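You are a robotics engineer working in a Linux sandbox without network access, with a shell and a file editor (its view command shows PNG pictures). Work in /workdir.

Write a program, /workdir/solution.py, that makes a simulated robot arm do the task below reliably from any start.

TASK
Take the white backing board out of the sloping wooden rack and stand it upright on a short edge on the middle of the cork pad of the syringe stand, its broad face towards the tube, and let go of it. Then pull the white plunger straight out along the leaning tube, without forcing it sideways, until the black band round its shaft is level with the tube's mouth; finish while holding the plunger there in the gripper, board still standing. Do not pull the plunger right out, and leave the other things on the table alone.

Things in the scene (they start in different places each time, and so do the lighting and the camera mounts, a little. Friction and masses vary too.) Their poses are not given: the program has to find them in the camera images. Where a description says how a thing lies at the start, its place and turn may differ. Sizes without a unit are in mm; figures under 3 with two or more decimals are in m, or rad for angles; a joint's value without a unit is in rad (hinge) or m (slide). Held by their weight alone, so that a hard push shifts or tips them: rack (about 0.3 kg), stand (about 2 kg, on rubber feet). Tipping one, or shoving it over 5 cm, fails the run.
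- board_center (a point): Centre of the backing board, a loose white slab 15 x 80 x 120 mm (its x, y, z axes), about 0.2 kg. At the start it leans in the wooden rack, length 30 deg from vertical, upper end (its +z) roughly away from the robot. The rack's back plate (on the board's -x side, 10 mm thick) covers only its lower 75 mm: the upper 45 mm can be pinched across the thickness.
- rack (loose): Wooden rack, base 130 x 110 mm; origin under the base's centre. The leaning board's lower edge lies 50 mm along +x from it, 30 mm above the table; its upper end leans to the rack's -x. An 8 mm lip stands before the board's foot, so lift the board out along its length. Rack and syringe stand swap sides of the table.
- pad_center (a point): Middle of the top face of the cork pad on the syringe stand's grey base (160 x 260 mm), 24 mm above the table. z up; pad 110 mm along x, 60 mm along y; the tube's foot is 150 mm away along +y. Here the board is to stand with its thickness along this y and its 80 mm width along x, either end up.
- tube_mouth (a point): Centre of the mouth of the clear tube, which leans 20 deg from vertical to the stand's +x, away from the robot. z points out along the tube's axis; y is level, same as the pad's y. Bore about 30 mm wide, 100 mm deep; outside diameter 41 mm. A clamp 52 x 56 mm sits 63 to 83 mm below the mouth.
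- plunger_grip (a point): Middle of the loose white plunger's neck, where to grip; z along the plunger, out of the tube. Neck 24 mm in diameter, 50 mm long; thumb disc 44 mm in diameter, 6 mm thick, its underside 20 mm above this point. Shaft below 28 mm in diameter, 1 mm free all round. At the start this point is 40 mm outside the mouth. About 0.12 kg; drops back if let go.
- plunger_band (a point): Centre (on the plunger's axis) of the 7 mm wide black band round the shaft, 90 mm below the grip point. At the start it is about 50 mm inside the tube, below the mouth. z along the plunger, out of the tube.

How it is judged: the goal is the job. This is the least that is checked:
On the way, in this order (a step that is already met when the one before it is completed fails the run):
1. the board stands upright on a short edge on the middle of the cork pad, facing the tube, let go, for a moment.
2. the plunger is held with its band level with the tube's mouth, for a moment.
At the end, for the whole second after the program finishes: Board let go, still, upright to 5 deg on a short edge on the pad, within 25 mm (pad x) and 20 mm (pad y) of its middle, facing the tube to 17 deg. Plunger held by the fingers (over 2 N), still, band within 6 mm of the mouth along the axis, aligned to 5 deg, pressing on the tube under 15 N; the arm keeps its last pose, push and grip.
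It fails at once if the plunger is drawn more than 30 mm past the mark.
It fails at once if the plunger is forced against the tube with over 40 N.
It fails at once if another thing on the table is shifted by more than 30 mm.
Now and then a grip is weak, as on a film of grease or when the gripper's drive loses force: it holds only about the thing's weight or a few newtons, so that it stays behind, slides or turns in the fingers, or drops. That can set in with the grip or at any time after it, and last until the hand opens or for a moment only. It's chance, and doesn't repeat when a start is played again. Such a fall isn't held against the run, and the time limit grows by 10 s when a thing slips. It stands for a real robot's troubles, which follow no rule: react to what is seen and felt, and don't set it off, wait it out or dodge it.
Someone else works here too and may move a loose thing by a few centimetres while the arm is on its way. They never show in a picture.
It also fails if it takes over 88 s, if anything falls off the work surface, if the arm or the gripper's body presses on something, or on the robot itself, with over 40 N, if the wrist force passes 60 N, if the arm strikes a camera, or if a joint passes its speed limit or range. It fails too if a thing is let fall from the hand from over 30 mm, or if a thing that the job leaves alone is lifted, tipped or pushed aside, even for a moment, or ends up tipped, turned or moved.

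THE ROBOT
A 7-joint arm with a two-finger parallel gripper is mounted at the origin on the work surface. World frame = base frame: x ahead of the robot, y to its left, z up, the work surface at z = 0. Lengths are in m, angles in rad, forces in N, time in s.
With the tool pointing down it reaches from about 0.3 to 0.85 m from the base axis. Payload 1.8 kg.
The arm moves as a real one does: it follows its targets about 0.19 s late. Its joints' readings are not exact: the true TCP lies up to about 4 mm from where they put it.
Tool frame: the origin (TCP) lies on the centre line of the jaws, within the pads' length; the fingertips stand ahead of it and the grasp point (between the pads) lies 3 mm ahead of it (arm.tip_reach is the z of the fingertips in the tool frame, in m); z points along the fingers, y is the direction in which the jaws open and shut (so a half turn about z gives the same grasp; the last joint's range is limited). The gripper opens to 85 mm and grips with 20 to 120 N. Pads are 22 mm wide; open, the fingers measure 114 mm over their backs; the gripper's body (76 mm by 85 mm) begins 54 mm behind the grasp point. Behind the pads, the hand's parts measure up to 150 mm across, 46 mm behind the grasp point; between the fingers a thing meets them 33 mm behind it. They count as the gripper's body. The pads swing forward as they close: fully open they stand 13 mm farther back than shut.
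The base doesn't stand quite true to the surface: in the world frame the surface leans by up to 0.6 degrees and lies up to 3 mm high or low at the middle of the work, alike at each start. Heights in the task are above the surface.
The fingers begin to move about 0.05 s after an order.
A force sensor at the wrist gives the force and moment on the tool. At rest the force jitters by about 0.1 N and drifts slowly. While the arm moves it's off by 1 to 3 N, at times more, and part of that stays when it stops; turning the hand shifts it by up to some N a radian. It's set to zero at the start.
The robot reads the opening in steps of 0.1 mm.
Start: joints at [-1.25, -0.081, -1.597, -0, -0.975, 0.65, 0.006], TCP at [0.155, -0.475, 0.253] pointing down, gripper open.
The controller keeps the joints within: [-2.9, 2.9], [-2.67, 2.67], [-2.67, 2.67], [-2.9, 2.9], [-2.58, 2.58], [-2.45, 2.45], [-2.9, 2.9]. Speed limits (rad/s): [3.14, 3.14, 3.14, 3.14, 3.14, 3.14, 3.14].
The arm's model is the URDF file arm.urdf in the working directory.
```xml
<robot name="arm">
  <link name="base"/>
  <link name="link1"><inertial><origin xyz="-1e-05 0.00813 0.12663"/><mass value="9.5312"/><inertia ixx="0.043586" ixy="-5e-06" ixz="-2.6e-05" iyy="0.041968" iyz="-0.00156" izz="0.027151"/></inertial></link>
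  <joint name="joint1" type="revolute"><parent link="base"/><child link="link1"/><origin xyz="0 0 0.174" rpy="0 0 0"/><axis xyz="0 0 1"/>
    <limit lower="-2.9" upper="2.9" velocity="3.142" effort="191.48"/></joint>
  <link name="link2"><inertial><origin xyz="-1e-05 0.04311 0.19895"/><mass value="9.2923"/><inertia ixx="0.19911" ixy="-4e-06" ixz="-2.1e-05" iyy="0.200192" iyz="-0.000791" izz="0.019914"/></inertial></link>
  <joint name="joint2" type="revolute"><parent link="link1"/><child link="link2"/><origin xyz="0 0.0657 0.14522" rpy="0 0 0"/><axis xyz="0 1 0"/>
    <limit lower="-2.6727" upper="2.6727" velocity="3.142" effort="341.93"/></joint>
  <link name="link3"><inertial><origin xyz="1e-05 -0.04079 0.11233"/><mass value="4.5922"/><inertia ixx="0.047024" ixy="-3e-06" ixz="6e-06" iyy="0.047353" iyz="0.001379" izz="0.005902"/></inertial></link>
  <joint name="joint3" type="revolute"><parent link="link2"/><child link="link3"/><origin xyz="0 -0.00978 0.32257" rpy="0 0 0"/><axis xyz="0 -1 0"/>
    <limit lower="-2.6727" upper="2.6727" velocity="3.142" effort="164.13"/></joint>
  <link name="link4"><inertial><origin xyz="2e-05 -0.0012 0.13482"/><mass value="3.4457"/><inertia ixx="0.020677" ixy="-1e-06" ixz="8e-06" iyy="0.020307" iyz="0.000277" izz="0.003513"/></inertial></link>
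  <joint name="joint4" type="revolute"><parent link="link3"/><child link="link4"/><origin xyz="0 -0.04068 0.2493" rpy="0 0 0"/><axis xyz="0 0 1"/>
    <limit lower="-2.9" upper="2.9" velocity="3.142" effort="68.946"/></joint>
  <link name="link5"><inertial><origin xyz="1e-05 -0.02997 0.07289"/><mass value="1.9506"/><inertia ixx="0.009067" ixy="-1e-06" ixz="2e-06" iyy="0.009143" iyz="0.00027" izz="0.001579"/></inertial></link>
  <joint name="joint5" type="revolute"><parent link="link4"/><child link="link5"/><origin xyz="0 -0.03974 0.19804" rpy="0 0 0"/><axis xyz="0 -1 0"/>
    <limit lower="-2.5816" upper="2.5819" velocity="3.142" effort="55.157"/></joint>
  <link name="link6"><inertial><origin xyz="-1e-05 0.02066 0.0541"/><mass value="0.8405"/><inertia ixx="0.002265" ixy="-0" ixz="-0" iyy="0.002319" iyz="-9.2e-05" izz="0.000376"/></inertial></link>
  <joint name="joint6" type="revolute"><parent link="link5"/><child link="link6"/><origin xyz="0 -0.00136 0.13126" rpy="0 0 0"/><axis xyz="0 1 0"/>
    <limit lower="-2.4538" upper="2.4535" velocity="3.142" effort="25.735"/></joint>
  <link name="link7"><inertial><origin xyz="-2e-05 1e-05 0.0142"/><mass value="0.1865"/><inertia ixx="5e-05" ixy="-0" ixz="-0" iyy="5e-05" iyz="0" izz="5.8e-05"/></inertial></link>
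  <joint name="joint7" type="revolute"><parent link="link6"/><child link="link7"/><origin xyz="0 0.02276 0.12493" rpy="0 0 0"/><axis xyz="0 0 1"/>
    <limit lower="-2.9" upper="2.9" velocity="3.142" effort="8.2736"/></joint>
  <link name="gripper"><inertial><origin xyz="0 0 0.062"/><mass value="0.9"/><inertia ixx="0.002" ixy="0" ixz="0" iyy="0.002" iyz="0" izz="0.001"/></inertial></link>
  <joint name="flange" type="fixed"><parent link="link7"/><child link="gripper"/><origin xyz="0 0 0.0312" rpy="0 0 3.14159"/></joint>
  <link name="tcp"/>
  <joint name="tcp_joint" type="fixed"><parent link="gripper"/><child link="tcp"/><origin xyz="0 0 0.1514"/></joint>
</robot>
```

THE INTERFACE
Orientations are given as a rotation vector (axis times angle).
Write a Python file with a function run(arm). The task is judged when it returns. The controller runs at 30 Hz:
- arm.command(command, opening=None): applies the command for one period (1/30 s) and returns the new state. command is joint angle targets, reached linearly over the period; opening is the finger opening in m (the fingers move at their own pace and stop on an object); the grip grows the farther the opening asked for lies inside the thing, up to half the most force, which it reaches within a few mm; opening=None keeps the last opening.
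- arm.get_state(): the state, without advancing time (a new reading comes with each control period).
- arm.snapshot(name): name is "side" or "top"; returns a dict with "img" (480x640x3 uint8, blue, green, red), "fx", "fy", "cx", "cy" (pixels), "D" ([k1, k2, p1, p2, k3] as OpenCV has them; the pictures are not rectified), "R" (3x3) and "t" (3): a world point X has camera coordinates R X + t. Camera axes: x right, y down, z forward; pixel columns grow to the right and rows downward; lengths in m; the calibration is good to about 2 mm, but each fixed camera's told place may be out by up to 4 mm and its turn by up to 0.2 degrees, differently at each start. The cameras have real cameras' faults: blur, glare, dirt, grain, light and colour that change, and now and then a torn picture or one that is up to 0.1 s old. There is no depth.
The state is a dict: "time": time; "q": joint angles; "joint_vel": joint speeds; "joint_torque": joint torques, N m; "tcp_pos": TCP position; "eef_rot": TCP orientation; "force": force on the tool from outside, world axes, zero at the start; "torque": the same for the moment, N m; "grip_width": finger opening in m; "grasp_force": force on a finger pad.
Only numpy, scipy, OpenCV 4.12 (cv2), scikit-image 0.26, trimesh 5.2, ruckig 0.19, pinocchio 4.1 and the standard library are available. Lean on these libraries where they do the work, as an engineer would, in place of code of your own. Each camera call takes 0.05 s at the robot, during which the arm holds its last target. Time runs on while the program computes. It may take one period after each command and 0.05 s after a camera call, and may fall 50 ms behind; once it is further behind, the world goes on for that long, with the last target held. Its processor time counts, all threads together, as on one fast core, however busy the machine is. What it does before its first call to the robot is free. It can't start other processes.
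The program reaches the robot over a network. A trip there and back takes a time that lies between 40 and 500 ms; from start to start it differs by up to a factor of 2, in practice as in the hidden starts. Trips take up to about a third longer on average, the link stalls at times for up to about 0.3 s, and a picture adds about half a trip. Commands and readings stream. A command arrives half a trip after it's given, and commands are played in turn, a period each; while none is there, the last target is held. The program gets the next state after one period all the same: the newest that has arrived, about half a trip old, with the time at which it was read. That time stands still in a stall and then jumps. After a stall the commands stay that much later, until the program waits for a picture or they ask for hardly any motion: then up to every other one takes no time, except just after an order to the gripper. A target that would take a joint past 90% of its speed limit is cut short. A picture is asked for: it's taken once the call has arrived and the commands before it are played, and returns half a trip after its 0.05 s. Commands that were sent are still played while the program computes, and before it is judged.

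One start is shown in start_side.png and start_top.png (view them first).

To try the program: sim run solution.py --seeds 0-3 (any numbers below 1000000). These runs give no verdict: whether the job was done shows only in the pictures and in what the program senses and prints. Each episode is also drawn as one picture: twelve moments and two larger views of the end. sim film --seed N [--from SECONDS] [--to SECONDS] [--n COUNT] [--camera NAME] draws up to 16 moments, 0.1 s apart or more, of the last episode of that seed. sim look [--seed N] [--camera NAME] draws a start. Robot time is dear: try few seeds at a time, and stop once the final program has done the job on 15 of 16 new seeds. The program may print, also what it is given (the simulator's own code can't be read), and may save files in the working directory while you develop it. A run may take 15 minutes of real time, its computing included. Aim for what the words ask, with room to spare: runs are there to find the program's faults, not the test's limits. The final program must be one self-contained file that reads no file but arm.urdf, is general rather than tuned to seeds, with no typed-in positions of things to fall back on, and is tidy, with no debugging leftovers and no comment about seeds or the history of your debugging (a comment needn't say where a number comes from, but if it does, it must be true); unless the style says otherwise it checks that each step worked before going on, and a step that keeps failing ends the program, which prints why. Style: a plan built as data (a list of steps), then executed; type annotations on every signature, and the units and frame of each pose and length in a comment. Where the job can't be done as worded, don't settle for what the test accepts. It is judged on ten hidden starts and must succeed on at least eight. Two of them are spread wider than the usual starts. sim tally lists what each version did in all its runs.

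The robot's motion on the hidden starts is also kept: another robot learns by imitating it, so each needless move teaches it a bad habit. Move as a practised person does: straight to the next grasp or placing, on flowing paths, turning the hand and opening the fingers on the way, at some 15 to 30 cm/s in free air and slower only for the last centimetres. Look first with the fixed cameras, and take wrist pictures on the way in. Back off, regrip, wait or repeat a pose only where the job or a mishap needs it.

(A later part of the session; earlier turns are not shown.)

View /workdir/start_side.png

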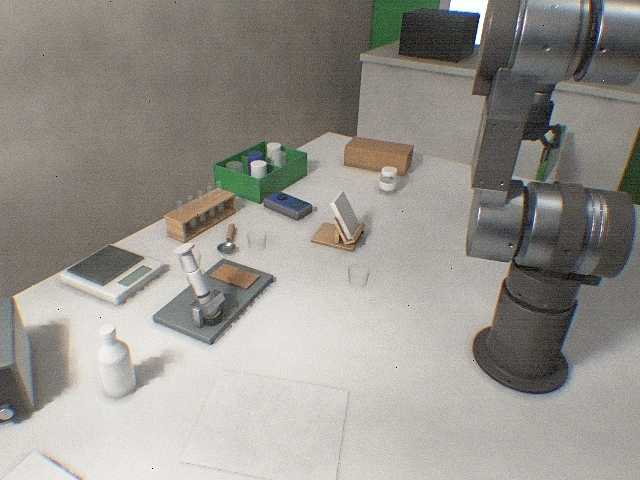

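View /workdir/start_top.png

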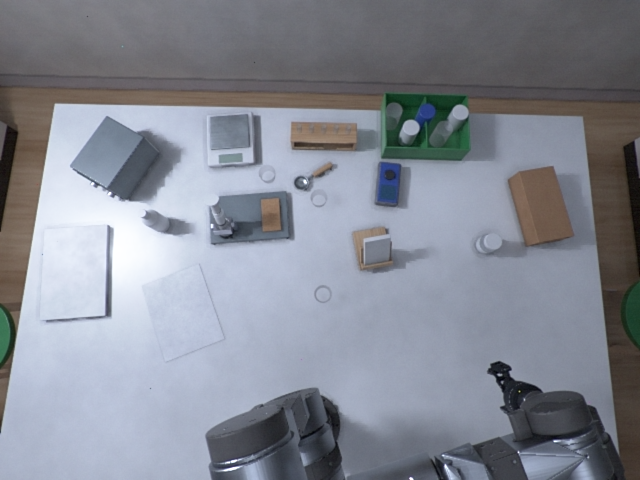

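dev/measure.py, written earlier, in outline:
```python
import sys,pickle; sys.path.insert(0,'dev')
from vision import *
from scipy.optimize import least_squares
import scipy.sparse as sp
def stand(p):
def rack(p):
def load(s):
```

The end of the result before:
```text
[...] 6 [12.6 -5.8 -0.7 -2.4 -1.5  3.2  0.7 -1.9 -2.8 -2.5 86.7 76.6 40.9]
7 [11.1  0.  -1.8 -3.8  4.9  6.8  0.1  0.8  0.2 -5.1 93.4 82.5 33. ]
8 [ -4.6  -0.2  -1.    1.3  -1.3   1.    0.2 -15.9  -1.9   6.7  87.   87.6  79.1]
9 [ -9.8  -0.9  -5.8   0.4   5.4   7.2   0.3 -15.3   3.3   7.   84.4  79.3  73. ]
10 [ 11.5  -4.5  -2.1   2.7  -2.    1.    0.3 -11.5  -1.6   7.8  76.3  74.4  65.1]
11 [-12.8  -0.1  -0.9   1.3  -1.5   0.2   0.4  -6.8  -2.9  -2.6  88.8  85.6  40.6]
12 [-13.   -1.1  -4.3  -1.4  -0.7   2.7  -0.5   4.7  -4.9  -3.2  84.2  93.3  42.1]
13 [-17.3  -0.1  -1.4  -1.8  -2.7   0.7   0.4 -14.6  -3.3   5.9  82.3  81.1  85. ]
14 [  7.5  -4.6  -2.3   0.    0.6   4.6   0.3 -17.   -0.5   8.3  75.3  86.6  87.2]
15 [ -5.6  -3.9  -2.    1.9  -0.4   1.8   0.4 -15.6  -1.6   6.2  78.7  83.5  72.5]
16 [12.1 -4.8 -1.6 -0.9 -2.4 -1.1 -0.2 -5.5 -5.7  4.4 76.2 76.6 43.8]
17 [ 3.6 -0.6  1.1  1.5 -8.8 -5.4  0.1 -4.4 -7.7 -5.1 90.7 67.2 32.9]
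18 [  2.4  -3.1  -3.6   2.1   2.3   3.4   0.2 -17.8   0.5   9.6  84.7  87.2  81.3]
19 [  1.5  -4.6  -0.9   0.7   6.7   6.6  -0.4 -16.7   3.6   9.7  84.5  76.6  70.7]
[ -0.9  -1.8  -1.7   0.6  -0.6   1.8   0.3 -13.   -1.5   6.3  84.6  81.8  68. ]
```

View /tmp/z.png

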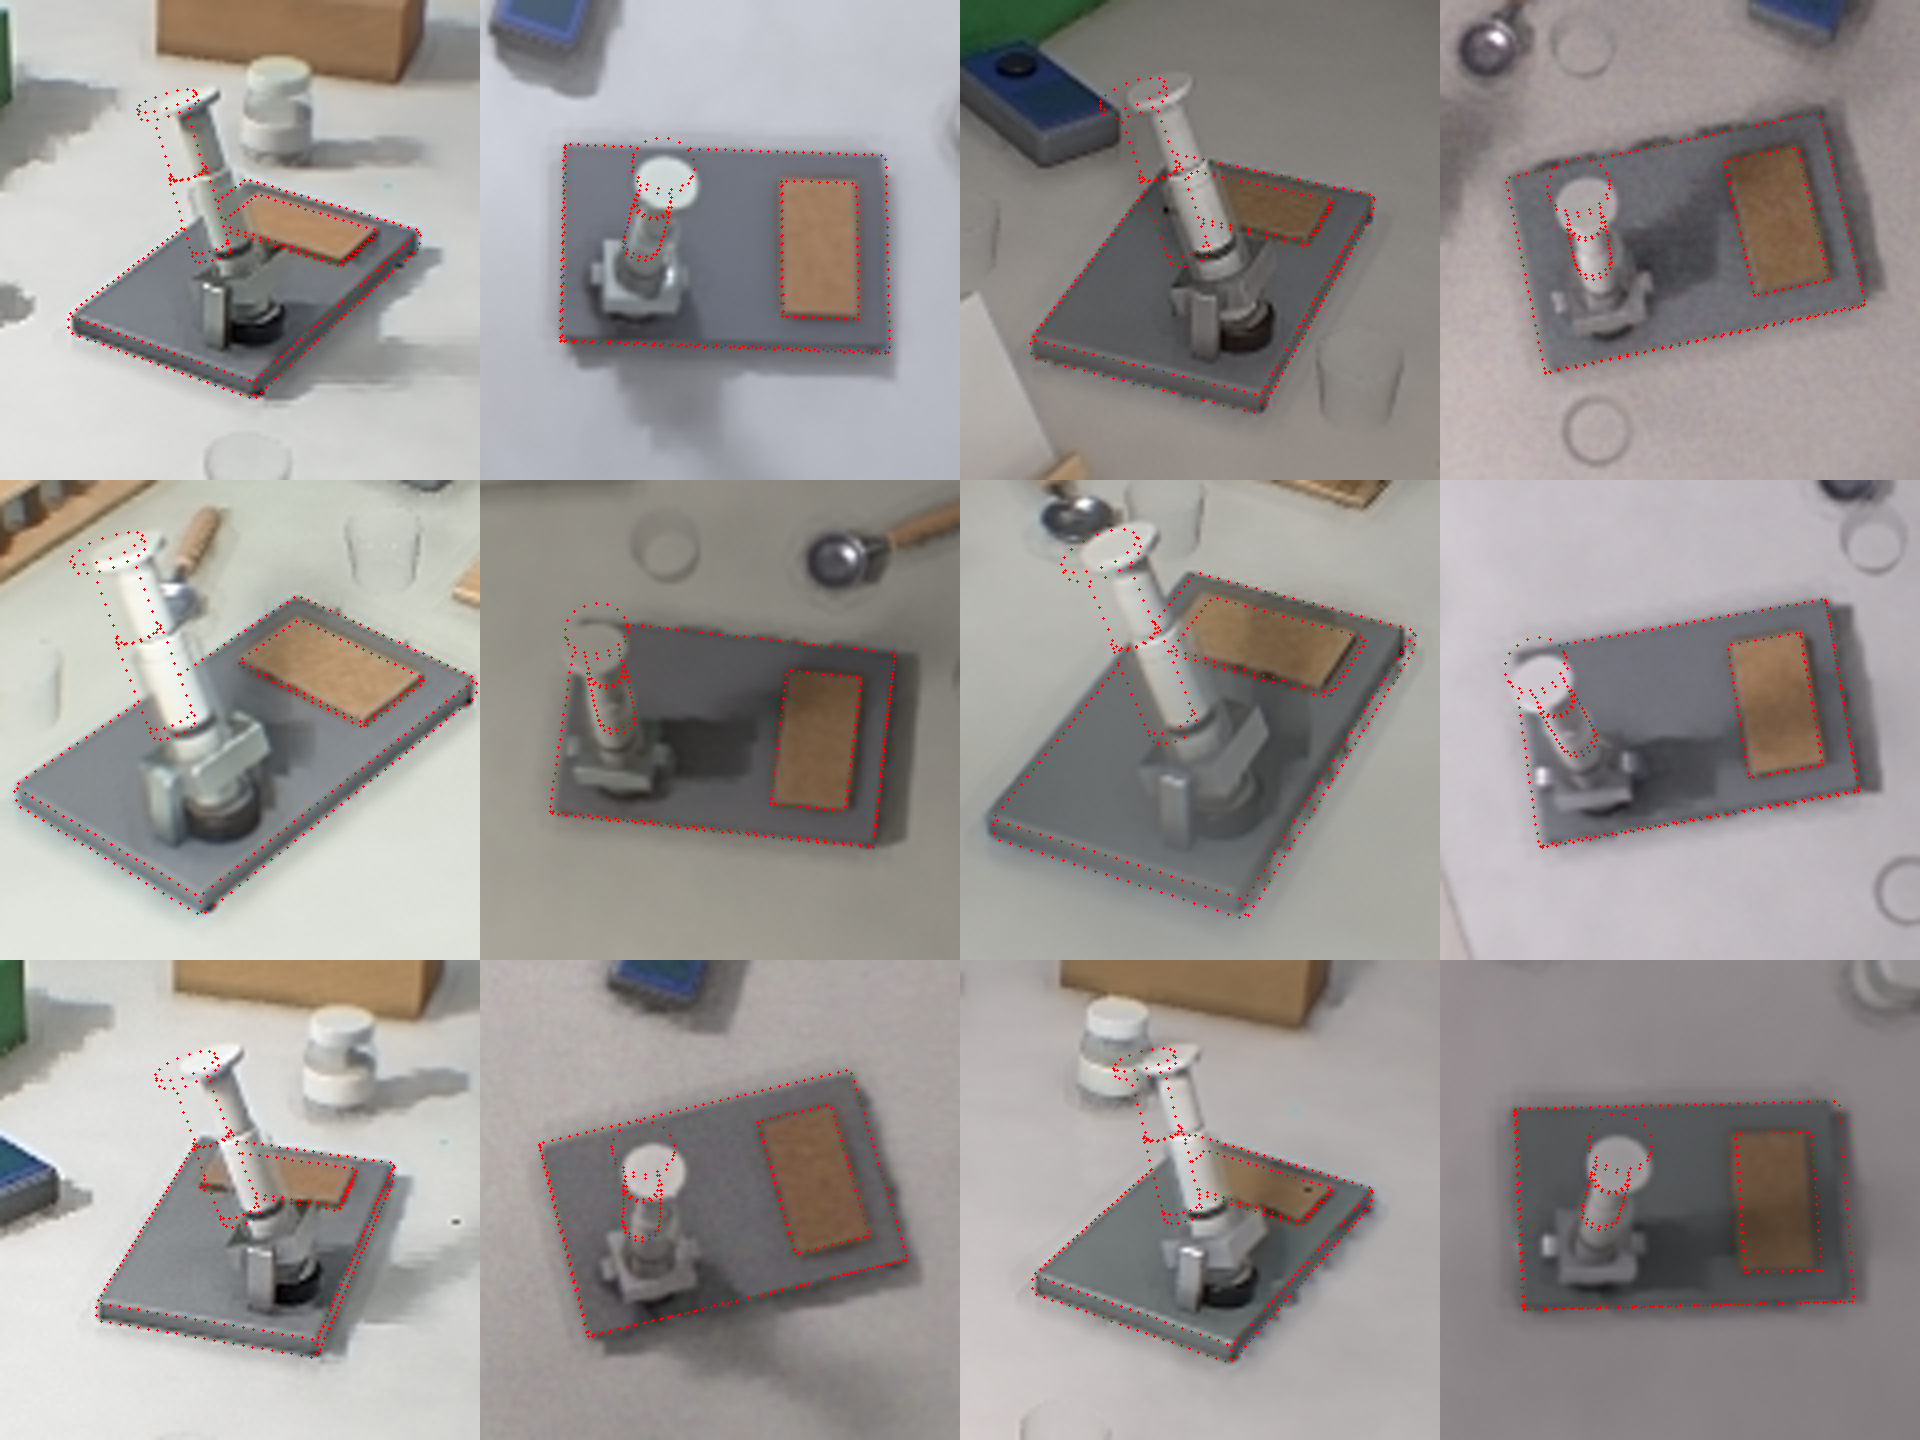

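```bash
cd /workdir; cat > dev/m3.py <<'E'
import sys; sys.path.insert(0,'dev')
from measure import *
np.set_printoptions(suppress=True,linewidth=200,precision=1)
def stand(p):
    mouth=frame((p['mx'],p['my'],p['mz']),pitch=np.radians(20))
    pl=mouth@frame((0,0,-.1),pitch=p['tilt']*10)@frame((0,0,.1))
    return Model([box(frame((p['bx'],p['by'],(p['btop']+p['blow'])/2)),(p['bw'],p['bl'],p['btop']-p['blow']),'grey'),
      box(frame((0,0,(.024+p['btop'])/2)),(.11,.06,.024-p['btop']),'wood'),
      rod(pl,.06,.066,.044,'white'),rod(pl,.01,.06,.024,'white'),rod(pl,-.0465,.01,.028,'white'),rod(pl,p['band']-.0035,p['band']+.0035,.0282,'black'),
      rod(pl,-.063,-.0535,.028,'~white'),
      box(mouth@frame((0,0,-.073)),(.052,.056,.02),'~grey'), rod(mouth,-.115,-.083,.05,'~black'),box(frame((p['mx']-.025,p['my'],.04)),(.02,.075,.045),'~grey')])
def bundle(build,p,free,yaw0,its=5):
    VV=[load(s) for s in range(20)]; m=build(p)
    st=[locate(m,V,wood_spots(V),yaw0)[:2] for V in VV]
    for it in range(its):
        m=build(p); dm=[]
        for k in free:
            for h in (1e-6,-1e-6):
                m2=build({**p,k:p[k]+h})
                if len(m2.points)==len(m.points): dm.append((m2.points-m.points)/h);break
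        H=np.eye(len(free))/.01**2;g=np.zeros(len(free));sups=[]
        for s,V in enumerate(VV):
            P,sh=st[s]; P0=P.copy();P0[2,3]=-.001
            P,sh,sup=fit(m,P0,[.01,.01,.003,1e-6,1e-6,.1],V,np.zeros((2,2)),1.3); st[s]=(P,sh);sups.append(sup)
            Js=[];os_=[];ws=[]
            for k,v in enumerate(V):
                idx=m.visible(apply(np.linalg.inv(P),v.eye));L=m.points[idx]
                px,n,off,w=find_edges(v,apply(P,L),m.tangents[idx]@P[:3,:3].T,2,sh[k])
                sl=np.stack([((v.project(apply(P,L+1e-4*e))-px)*n).sum(1)/1e-4 for e in np.eye(3)],1)
                c=np.zeros((len(L),4));c[:,2*k:2*k+2]=n
                Js.append(np.c_[sl,np.cross(L,sl)[:,2],c,np.stack([(d[idx]*sl).sum(1) for d in dm],1)]);os_.append(off);ws.append(w/(1+(off/.8)**2)**2)
            J=np.vstack(Js);o=np.concatenate(os_);w=np.concatenate(ws)
            A=J.T@(J*w[:,None]);b=J.T@(w*o);pr=np.array([0,0,1/.003**2,0,.6,.6,.6,.6]);A[:8,:8]+=np.diag(pr);b[:8]-=pr*np.r_[0,0,P[2,3]+.001,0,sh.ravel()]
            K=A[8:,:8]@np.linalg.inv(A[:8,:8]);H+=A[8:,8:]-K@A[:8,8:];g+=b[8:]-K@b[:8]
        d=np.linalg.solve(H,g)*1.3
        for k,x in zip(free,d):p[k]+=x
        print({k:round(float(p[k])*1000,1) for k in free},'sup %.3f min %.2f'%(np.mean(sups),min(sups)))
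    X=np.array([P[:3,3] for P,_ in st]); c=np.linalg.lstsq(np.c_[np.ones(20),X[:,0]-.55,X[:,1]],X[:,2],rcond=None)[0];print('plane',c*1000, 'z',X[:,2]*1000)
    print('shift mean',np.mean([s for _,s in st],0).ravel(),np.std([s for _,s in st],0).ravel())
    return m,VV,st
S=dict(bx=0,by=.075,btop=.020,blow=.005,mx=-.007,my=.149,mz=.131,tilt=0,band=-.05,bw=.16,bl=.26)
m,VV,st=bundle(stand,S,list(S),0,8)
T=[draw(v,m,st[s][0],4,60,h) for s in (6,19,16,10) for v,h in zip(VV[s],st[s][1])]
R0['liph']=.012
m,VV,st=bundle(rack,R0,list(R0),np.pi,8)
T+=[draw(v,m,st[s][0],5,48,h) for s in (5,12,4,9) for v,h in zip(VV[s],st[s][1])]
cv2.imwrite('/tmp/z.png',cv2.vconcat([cv2.hconcat(T[i:i+4]) for i in range(0,16,4)]))
E
python dev/m3.py
```

View /tmp/z.png

```text
{'bx': -0.3, 'by': 75.4, 'btop': 18.2, 'blow': 4.2, 'mx': -8.0, 'my': 149.0, 'mz': 130.7, 'tilt': -0.1, 'band': -50.0, 'bw': 160.0, 'bl': 259.1} sup 0.796 min 0.70
{'bx': -0.5, 'by': 75.4, 'btop': 17.3, 'blow': 3.5, 'mx': -8.6, 'my': 148.9, 'mz': 130.4, 'tilt': -0.1, 'band': -50.2, 'bw': 160.1, 'bl': 258.7} sup 0.820 min 0.72
{'bx': -0.7, 'by': 75.4, 'btop': 17.2, 'blow': 3.4, 'mx': -8.9, 'my': 148.8, 'mz': 130.4, 'tilt': -0.2, 'band': -50.2, 'bw': 160.1, 'bl': 258.4} sup 0.830 min 0.74
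{'bx': -0.8, 'by': 75.4, 'btop': 17.2, 'blow': 3.4, 'mx': -9.0, 'my': 148.7, 'mz': 130.5, 'tilt': -0.2, 'band': -50.2, 'bw': 160.0, 'bl': 258.3} sup 0.830 min 0.74
{'bx': -0.8, 'by': 75.4, 'btop': 17.2, 'blow': 3.4, 'mx': -9.0, 'my': 148.7, 'mz': 130.5, 'tilt': -0.2, 'band': -50.2, 'bw': 160.0, 'bl': 258.3} sup 0.830 min 0.73
{'bx': -0.8, 'by': 75.4, 'btop': 17.3, 'blow': 3.4, 'mx': -9.0, 'my': 148.7, 'mz': 130.5, 'tilt': -0.2, 'band': -50.2, 'bw': 160.0, 'bl': 258.3} sup 0.831 min 0.73
{'bx': -0.8, 'by': 75.4, 'btop': 17.3, 'blow': 3.4, 'mx': -9.0, 'my': 148.7, 'mz': 130.5, 'tilt': -0.2, 'band': -50.2, 'bw': 160.0, 'bl': 258.3} sup 0.830 min 0.74
{'bx': -0.8, 'by': 75.5, 'btop': 17.3, 'blow': 3.4, 'mx': -9.0, 'my': 148.7, 'mz': 130.5, 'tilt': -0.2, 'band': -50.2, 'bw': 160.0, 'bl': 258.3} sup 0.831 min 0.74
plane [-0.8 -9.3  4.6] z [-1.3 -2.4  1.1  0.6 -2.3 -3.3 -1.1 -1.5 -0.  -3.9 -2.2  0.3 -2.8 -0.6 -1.5 -2.2 -2.5  2.5 -3.4 -0. ]
shift mean [-0.  -0.1 -0.   0.3] [0.5 0.7 0.6 0.7]
{'bt': 9.6, 'w': 99.3, 'lipx': 10.0, 'lipt': 6.3, 'liph': 12.1, 'led': 7.6, 'foot': -0.1, 'x0': 50.7} sup 0.757 min 0.62
{'bt': 9.4, 'w': 98.9, 'lipx': 9.5, 'lipt': 6.7, 'liph': 12.0, 'led': 7.5, 'foot': 0.2, 'x0': 50.9} sup 0.770 min 0.62
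{'bt': 9.1, 'w': 98.6, 'lipx': 9.1, 'lipt': 7.1, 'liph': 11.9, 'led': 7.4, 'foot': 0.5, 'x0': 50.9} sup 0.775 min 0.62
{'bt': 8.8, 'w': 98.5, 'lipx': 8.7, 'lipt': 7.4, 'liph': 11.8, 'led': 7.5, 'foot': 0.8, 'x0': 50.9} sup 0.776 min 0.61
{'bt': 8.6, 'w': 98.4, 'lipx': 8.6, 'lipt': 7.5, 'liph': 11.7, 'led': 7.5, 'foot': 1.0, 'x0': 50.9} sup 0.777 min 0.61
{'bt': 8.5, 'w': 98.3, 'lipx': 8.5, 'lipt': 7.6, 'liph': 11.6, 'led': 7.5, 'foot': 1.1, 'x0': 50.8} sup 0.777 min 0.61
{'bt': 8.3, 'w': 98.3, 'lipx': 8.4, 'lipt': 7.7, 'liph': 11.5, 'led': 7.5, 'foot': 1.2, 'x0': 50.8} sup 0.778 min 0.61
{'bt': 8.2, 'w': 98.3, 'lipx': 8.3, 'lipt': 7.7, 'liph': 11.5, 'led': 7.5, 'foot': 1.3, 'x0': 50.8} sup 0.777 min 0.62
plane [-1.  -6.2  1.1] z [-1.7 -0.6 -2.3 -0.1 -3.7 -1.1  0.4 -0.6 -1.1 -3.1 -2.6  0.5 -0.  -0.9 -0.2 -2.6  1.   0.8 -2.1  0.1]
shift mean [-0.1  0.  -0.1  0.2] [0.5 0.6 0.6 0.7]
```

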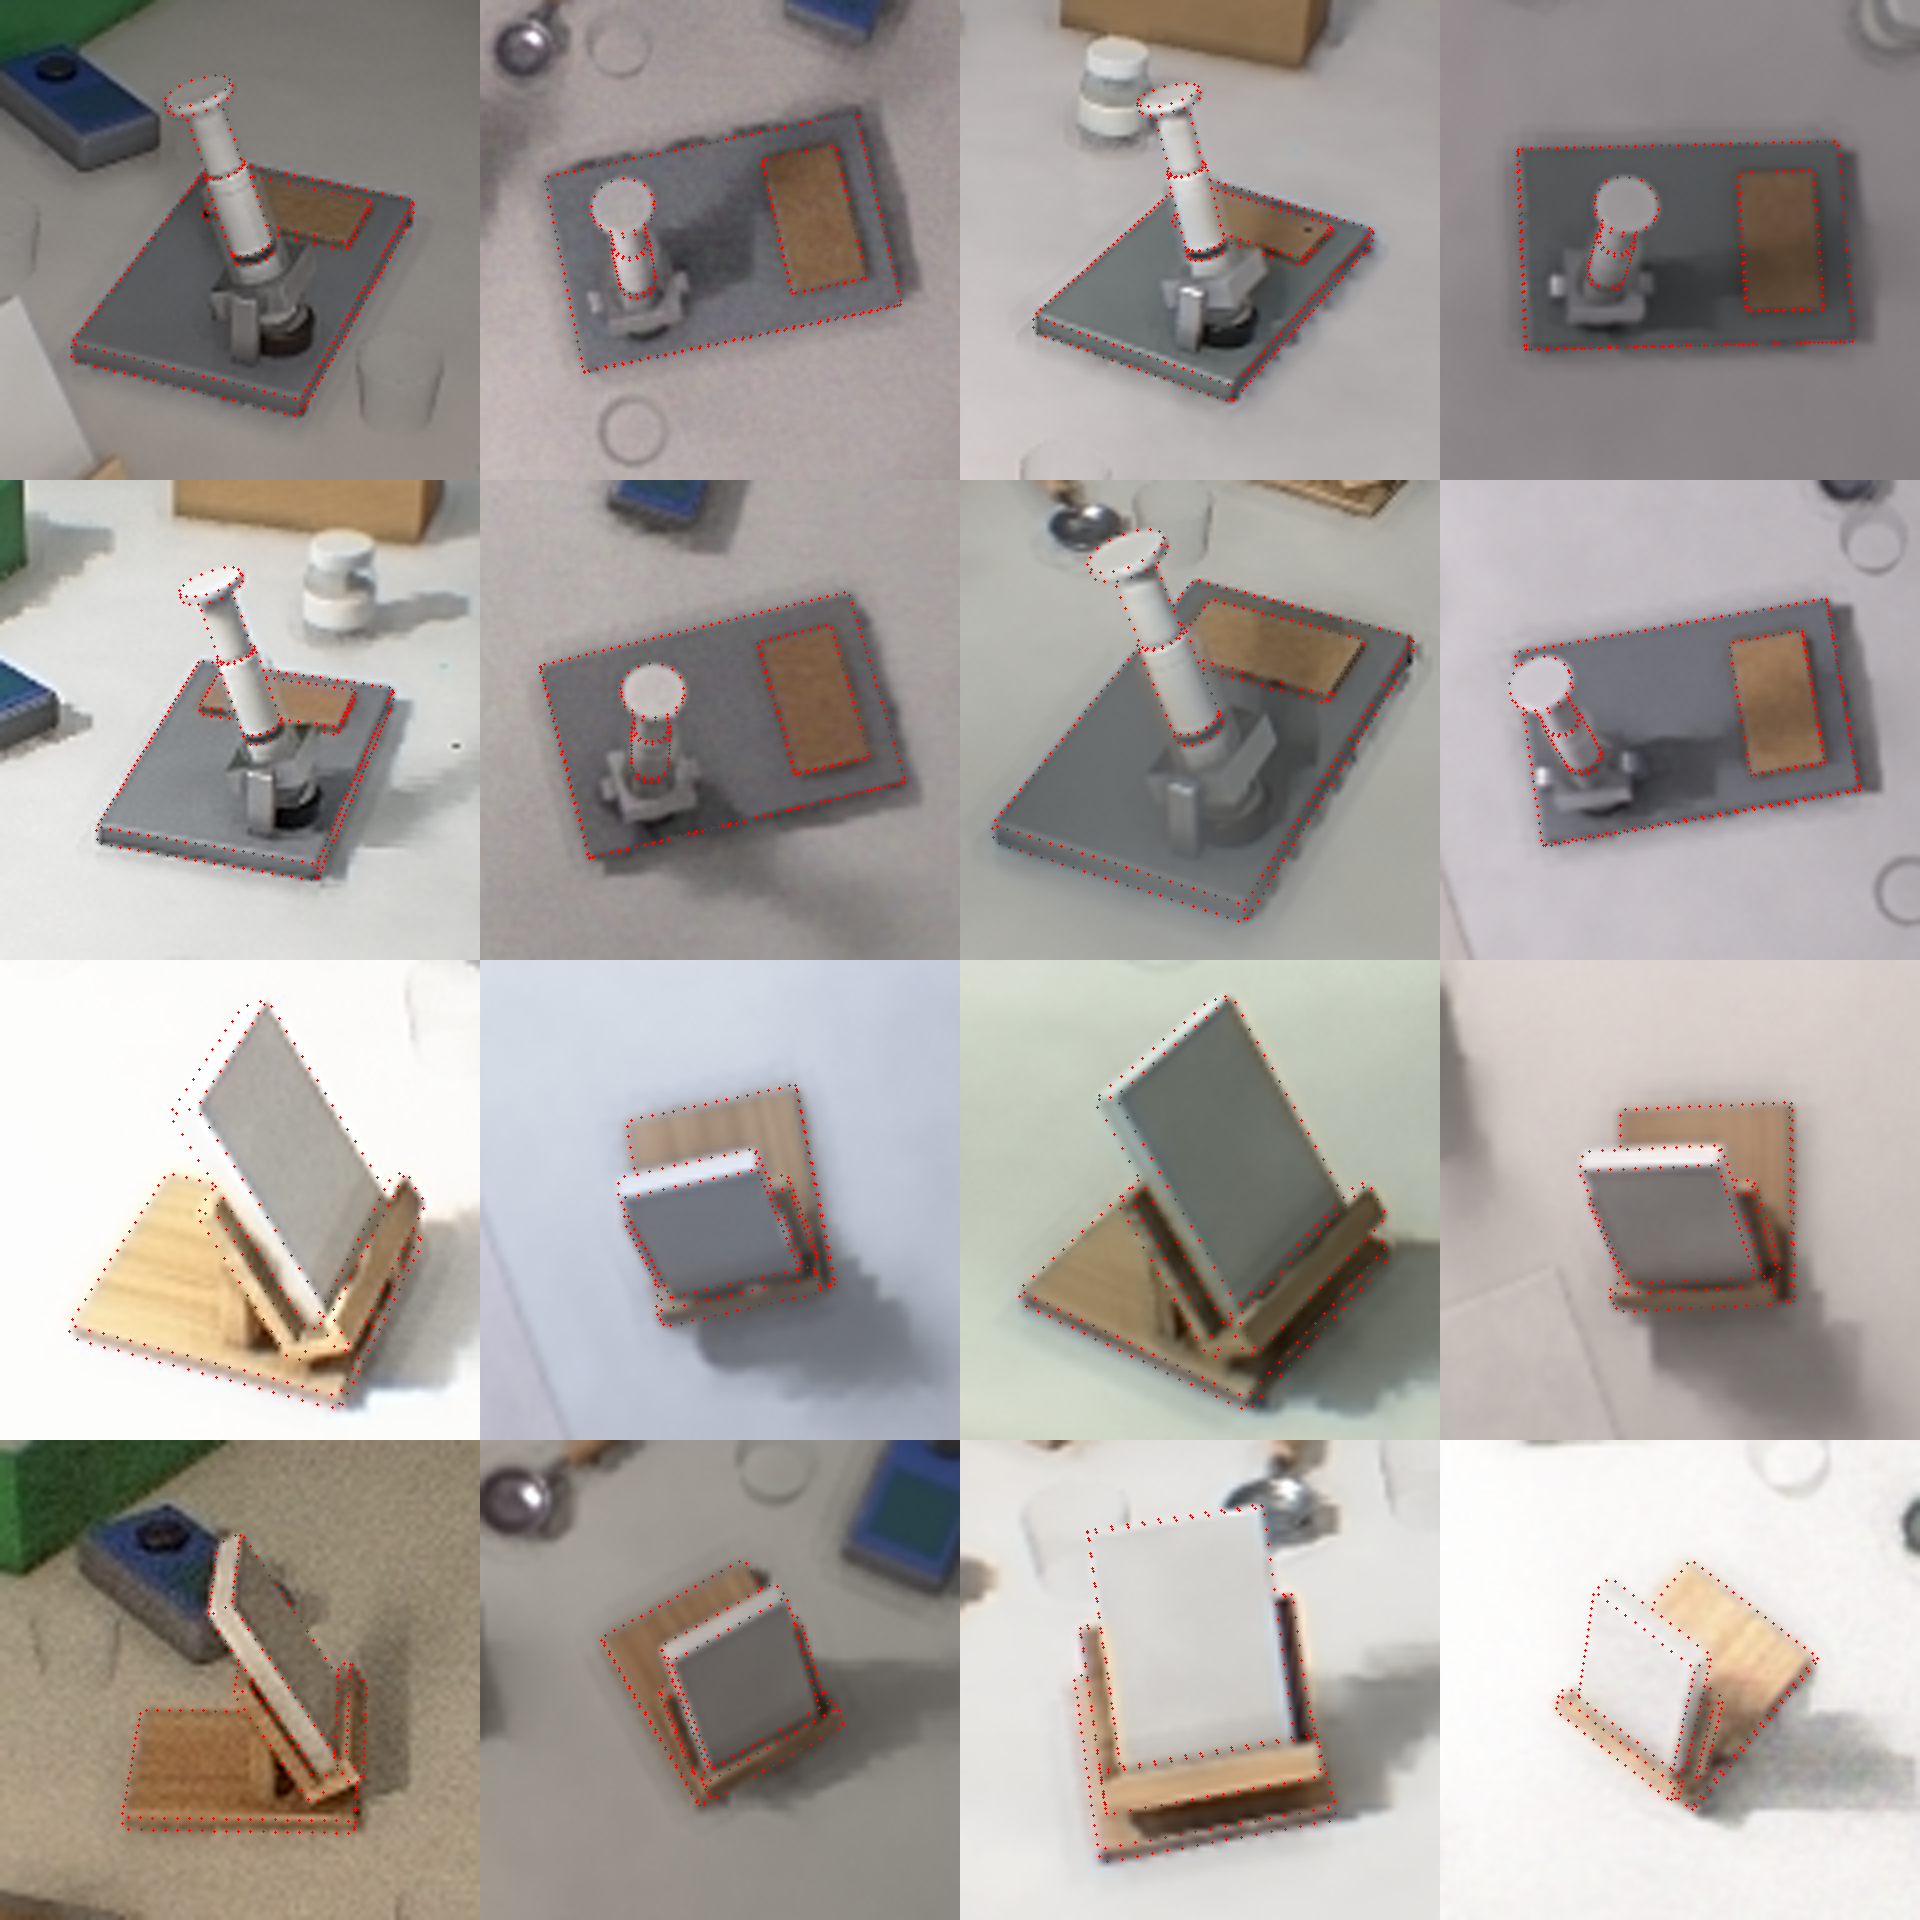

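```bash
cd /workdir; cat > probe.py <<'E'
import pickle,numpy as np
def run(arm):
    q0=np.array([-1.25, -0.081, -1.597, -0, -0.975, 0.65, 0.006]); log=[]; shots=[]
    def step(q,o=None): log.append((q.copy(),o,arm.command(q,o)))
    for i in range(15): step(q0)
    way=[([-0.3,0.3,-1.3,0.4,-1.1,0.8,1.0],.05),([0.2,-0.3,-2.0,-0.5,-1.1,-0.5,0.2],.024),([0.2,0.1,-1.5,0,-1.0,0.55,0.2],0)]
    for q1,o in way:
        q1=np.array(q1)
        for s in np.linspace(0,1,60): step(q0+(q1-q0)*s**3*(10-15*s+6*s*s),o)
        for i in range(30): step(q1)
        shots.append([arm.snapshot('side'),arm.snapshot('top')]); q0=q1
    pickle.dump((log,shots),open('data/probe.pkl','wb'))
E
sim run probe.py --seeds 0 --film; ls pics; cat > /tmp/a.py <<'E'
import pickle,numpy as np,pinocchio as pin,cv2
np.set_printoptions(suppress=True,linewidth=220,precision=4)
log,shots=pickle.load(open('data/probe.pkl','rb'))
m=pin.buildModelFromUrdf('arm.urdf');d=m.createData()
for i in [0,5,14,45,74,80,86,92,104,135,164,170,176,194,225,254,260,266,284]:
    q,o,s=log[i];g=pin.computeGeneralizedGravity(m,d,s['q'])
    print(i,round(s['time'],2),'e',(q-s['q']),'F',s['force'].round(1),'w %.4f'%s['grip_width'],round(s['grasp_force'],1))
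    if i in(14,104,194,284):print('    g',g,'\n  tau',s['joint_torque'],'\n    k',g/(q-s['q']))
print([round(l[2]['grip_width']*1000) for l in log[14:40]],[round(l[2]['grip_width']*1000) for l in log[104:130]])
print(np.diff([l[2]['time'] for l in log]).round(2))
cv2.imwrite('/tmp/z.png',cv2.vconcat([cv2.hconcat([s[k]['img'] for s in shots]) for k in (0,1)]))
E
python /tmp/a.py
```

View /tmp/z.png

```text
seed 0: ran (12.36 s)
  peaks (forces smoothed over 0.04 s; joint_speed as a share of its limit): {'wrist_N': 1.12, 'joint_speed': 0.38}
seed 0 drawn, picture: /workdir/pics/film_21_0.png
1 run
film_21_0.png
look_1.png
0 0.0 e [-0.0002 -0.0051  0.012  -0.0013  0.0024 -0.0005 -0.0002] F [0. 0. 0.] w 0.0854 0.0
5 0.13 e [-0.0002 -0.0049  0.0116 -0.0013  0.0022 -0.0004 -0.0002] F [ 0.  -0.4  0.5] w 0.0854 0.0
14 0.44 e [-0.0002 -0.0054  0.0092 -0.0014  0.0026 -0.0006 -0.0002] F [-0.2  0.1 -0.5] w 0.0854 0.0
    g [  0.     -33.0616  37.282   -1.7289   2.2491   0.0451  -0.    ] 
  tau [ -1.1027 -51.4647  48.7418  -3.0049   4.1803  -0.3821  -0.097 ] 
    k [  -0.     6159.7947 4034.2853 1229.7542  879.9141  -71.1926    0.0018]
45 1.48 e [ 0.2863  0.1162  0.0889  0.1224 -0.0426  0.0477  0.2969] F [-0.4 -0.4  0.3] w 0.0500 0.0
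74 2.43 e [ 0.0472  0.0183  0.0153  0.0234 -0.0125  0.0119  0.0534] F [ 0.6  1.  -0.3] w 0.0500 0.0
80 2.63 e [ 0.0087  0.0031  0.0031  0.0059 -0.0043  0.0036  0.0115] F [0.1 0.5 0.3] w 0.0500 0.0
86 2.83 e [ 0.0023  0.0008  0.0003  0.0017 -0.0015  0.0011  0.0017] F [0.1 0.1 0.4] w 0.0500 0.0
92 3.03 e [ 0.0012  0.0004  0.0001  0.0006 -0.0005  0.0004  0.0002] F [ 0.2 -0.1  0.4] w 0.0500 0.0
104 3.43 e [ 0.0001  0.      0.      0.0001 -0.0001  0.0001 -0.    ] F [ 0.1 -0.   0.3] w 0.0500 0.0
    g [  0.     -52.2756  35.776    0.7113   0.6642   0.8539  -0.    ] 
  tau [  7.4491 -36.129   45.4738   3.3023  -1.6778   1.7516   0.3655] 
    k [       0.     -1606105.1891  6902487.1353     9286.659     -8219.5022    14461.3474        0.8302]
135 4.97 e [ 0.147  -0.1788 -0.2097 -0.2669  0.0006 -0.3838 -0.2346] F [-0.3 -0.1 -0. ] w 0.0240 0.0
164 5.93 e [ 0.0237 -0.0264 -0.0376 -0.0508  0.0018 -0.0721 -0.0414] F [-0.3 -0.6 -0.6] w 0.0240 0.0
170 6.13 e [ 0.0041 -0.0033 -0.0092 -0.0129  0.0018 -0.0177 -0.009 ] F [-1.4 -1.2 -1.2] w 0.0240 0.0
176 6.34 e [ 0.0008 -0.0007 -0.0017 -0.0027  0.0018 -0.0037 -0.0013] F [-1.1 -1.2 -1.6] w 0.0240 0.0
194 6.94 e [ 0.     -0.     -0.     -0.0001  0.0018 -0.0002 -0.    ] F [-1.3 -1.2 -1.6] w 0.0240 0.0
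    g [ -0.     -21.6999  38.201   -3.8639   2.7717  -1.6925   0.    ] 
  tau [  7.7208 -36.5165  28.4931  -6.683    5.414   -2.6307  -0.3613] 
    k [     -0.      569581.7317 -845098.2228   44542.7003    1550.4137    9635.071       -3.4029]
225 8.52 e [0.     0.124  0.1557 0.1546 0.0305 0.3218 0.    ] F [-1.6 -0.7 -1.1] w 0.0000 0.0
254 9.45 e [-0.0001  0.0236  0.034   0.0354  0.0056  0.0725 -0.    ] F [-1.5 -0.5  0.1] w 0.0000 0.0
260 9.69 e [-0.0001  0.0027  0.0063  0.0069  0.0006  0.0135 -0.    ] F [-1.4 -0.7 -0.3] w 0.0000 0.0
266 9.89 e [-0.      0.0007  0.0012  0.0015 -0.      0.0027 -0.    ] F [-1.8 -0.8 -0.2] w 0.0000 0.0
284 10.49 e [-0.      0.      0.      0.0001 -0.      0.0001 -0.    ] F [-1.6 -0.9 -0.2] w 0.0000 0.0
    g [ -0.     -42.5947  37.0224  -1.7381   1.9764   0.0217  -0.    ] 
  tau [  6.9838 -26.8466  46.7244   0.9193   4.4399   0.9229  -0.3622] 
    k [       0.     -1463122.4063  1010203.3498   -33837.0232   -62684.6384      287.6656        0.0276]
[85, 85, 85, 85, 85, 85, 85, 81, 75, 74, 69, 64, 58, 54, 51, 50, 50, 50, 50, 50, 50, 50, 50, 50, 50, 50] [50, 50, 50, 50, 50, 50, 49, 45, 40, 38, 33, 26, 24, 24, 24, 24, 24, 24, 24, 24, 24, 24, 24, 24, 24, 24]
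[0.   0.02 0.05 0.03 0.03 0.03 0.03 0.03 0.03 0.01 0.07 0.03 0.03 0.05 0.03 0.02 0.03 0.03 0.03 0.05 0.03 0.04 0.01 0.04 0.03 0.04 0.02 0.03 0.06 0.01 0.03 0.03 0.05 0.04 0.03 0.03 0.01 0.03 0.05 0.04 0.02 0.04 0.02
 0.02 0.06 0.02 0.02 0.05 0.03 0.03 0.03 0.01 0.03 0.06 0.02 0.05 0.03 0.02 0.06 0.04 0.02 0.03 0.06 0.03 0.02 0.03 0.04 0.03 0.04 0.03 0.02 0.04 0.03 0.03 0.03 0.02 0.03 0.06 0.03 0.03 0.03 0.04 0.03 0.03 0.03 0.03
 0.04 0.02 0.02 0.05 0.03 0.02 0.03 0.04 0.03 0.03 0.03 0.01 0.03 0.05 0.04 0.03 0.02 0.03 0.54 0.02 0.03 0.03 0.04 0.03 0.02 0.03 0.02 0.03 0.05 0.03 0.03 0.03 0.03 0.03 0.04 0.03 0.03 0.02 0.04 0.03 0.03 0.04 0.03
 0.03 0.03 0.02 0.03 0.03 0.04 0.03 0.02 0.03 0.01 0.03 0.03 0.07 0.02 0.04 0.03 0.03 0.03 0.04 0.03 0.03 0.03 0.02 0.03 0.05 0.03 0.03 0.03 0.02 0.05 0.03 0.03 0.01 0.03 0.05 0.03 0.02 0.03 0.05 0.03 0.03 0.03 0.03
 0.02 0.05 0.03 0.03 0.03 0.02 0.02 0.06 0.03 0.03 0.03 0.03 0.05 0.02 0.03 0.04 0.03 0.02 0.03 0.02 0.03 0.06 0.56 0.07 0.03 0.02 0.03 0.04 0.03 0.04 0.03 0.03 0.01 0.03 0.05 0.04 0.02 0.03 0.04 0.03 0.04 0.03 0.02
 0.05 0.03 0.03 0.04 0.03 0.03 0.03 0.02 0.03 0.03 0.04 0.04 0.03 0.03 0.03 0.02 0.03 0.05 0.03 0.03 0.04 0.03 0.03 0.03 0.03 0.03 0.03 0.03 0.03 0.03 0.04 0.01 0.03 0.03 0.06 0.03 0.03 0.02 0.   0.07 0.05 0.03 0.03
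 0.03 0.03 0.04 0.03 0.03 0.03 0.03 0.04 0.03 0.03 0.03 0.04 0.03 0.03 0.03 0.03 0.03 0.04 0.03 0.03 0.03 0.03 0.03 0.03 0.06 0.03]
```

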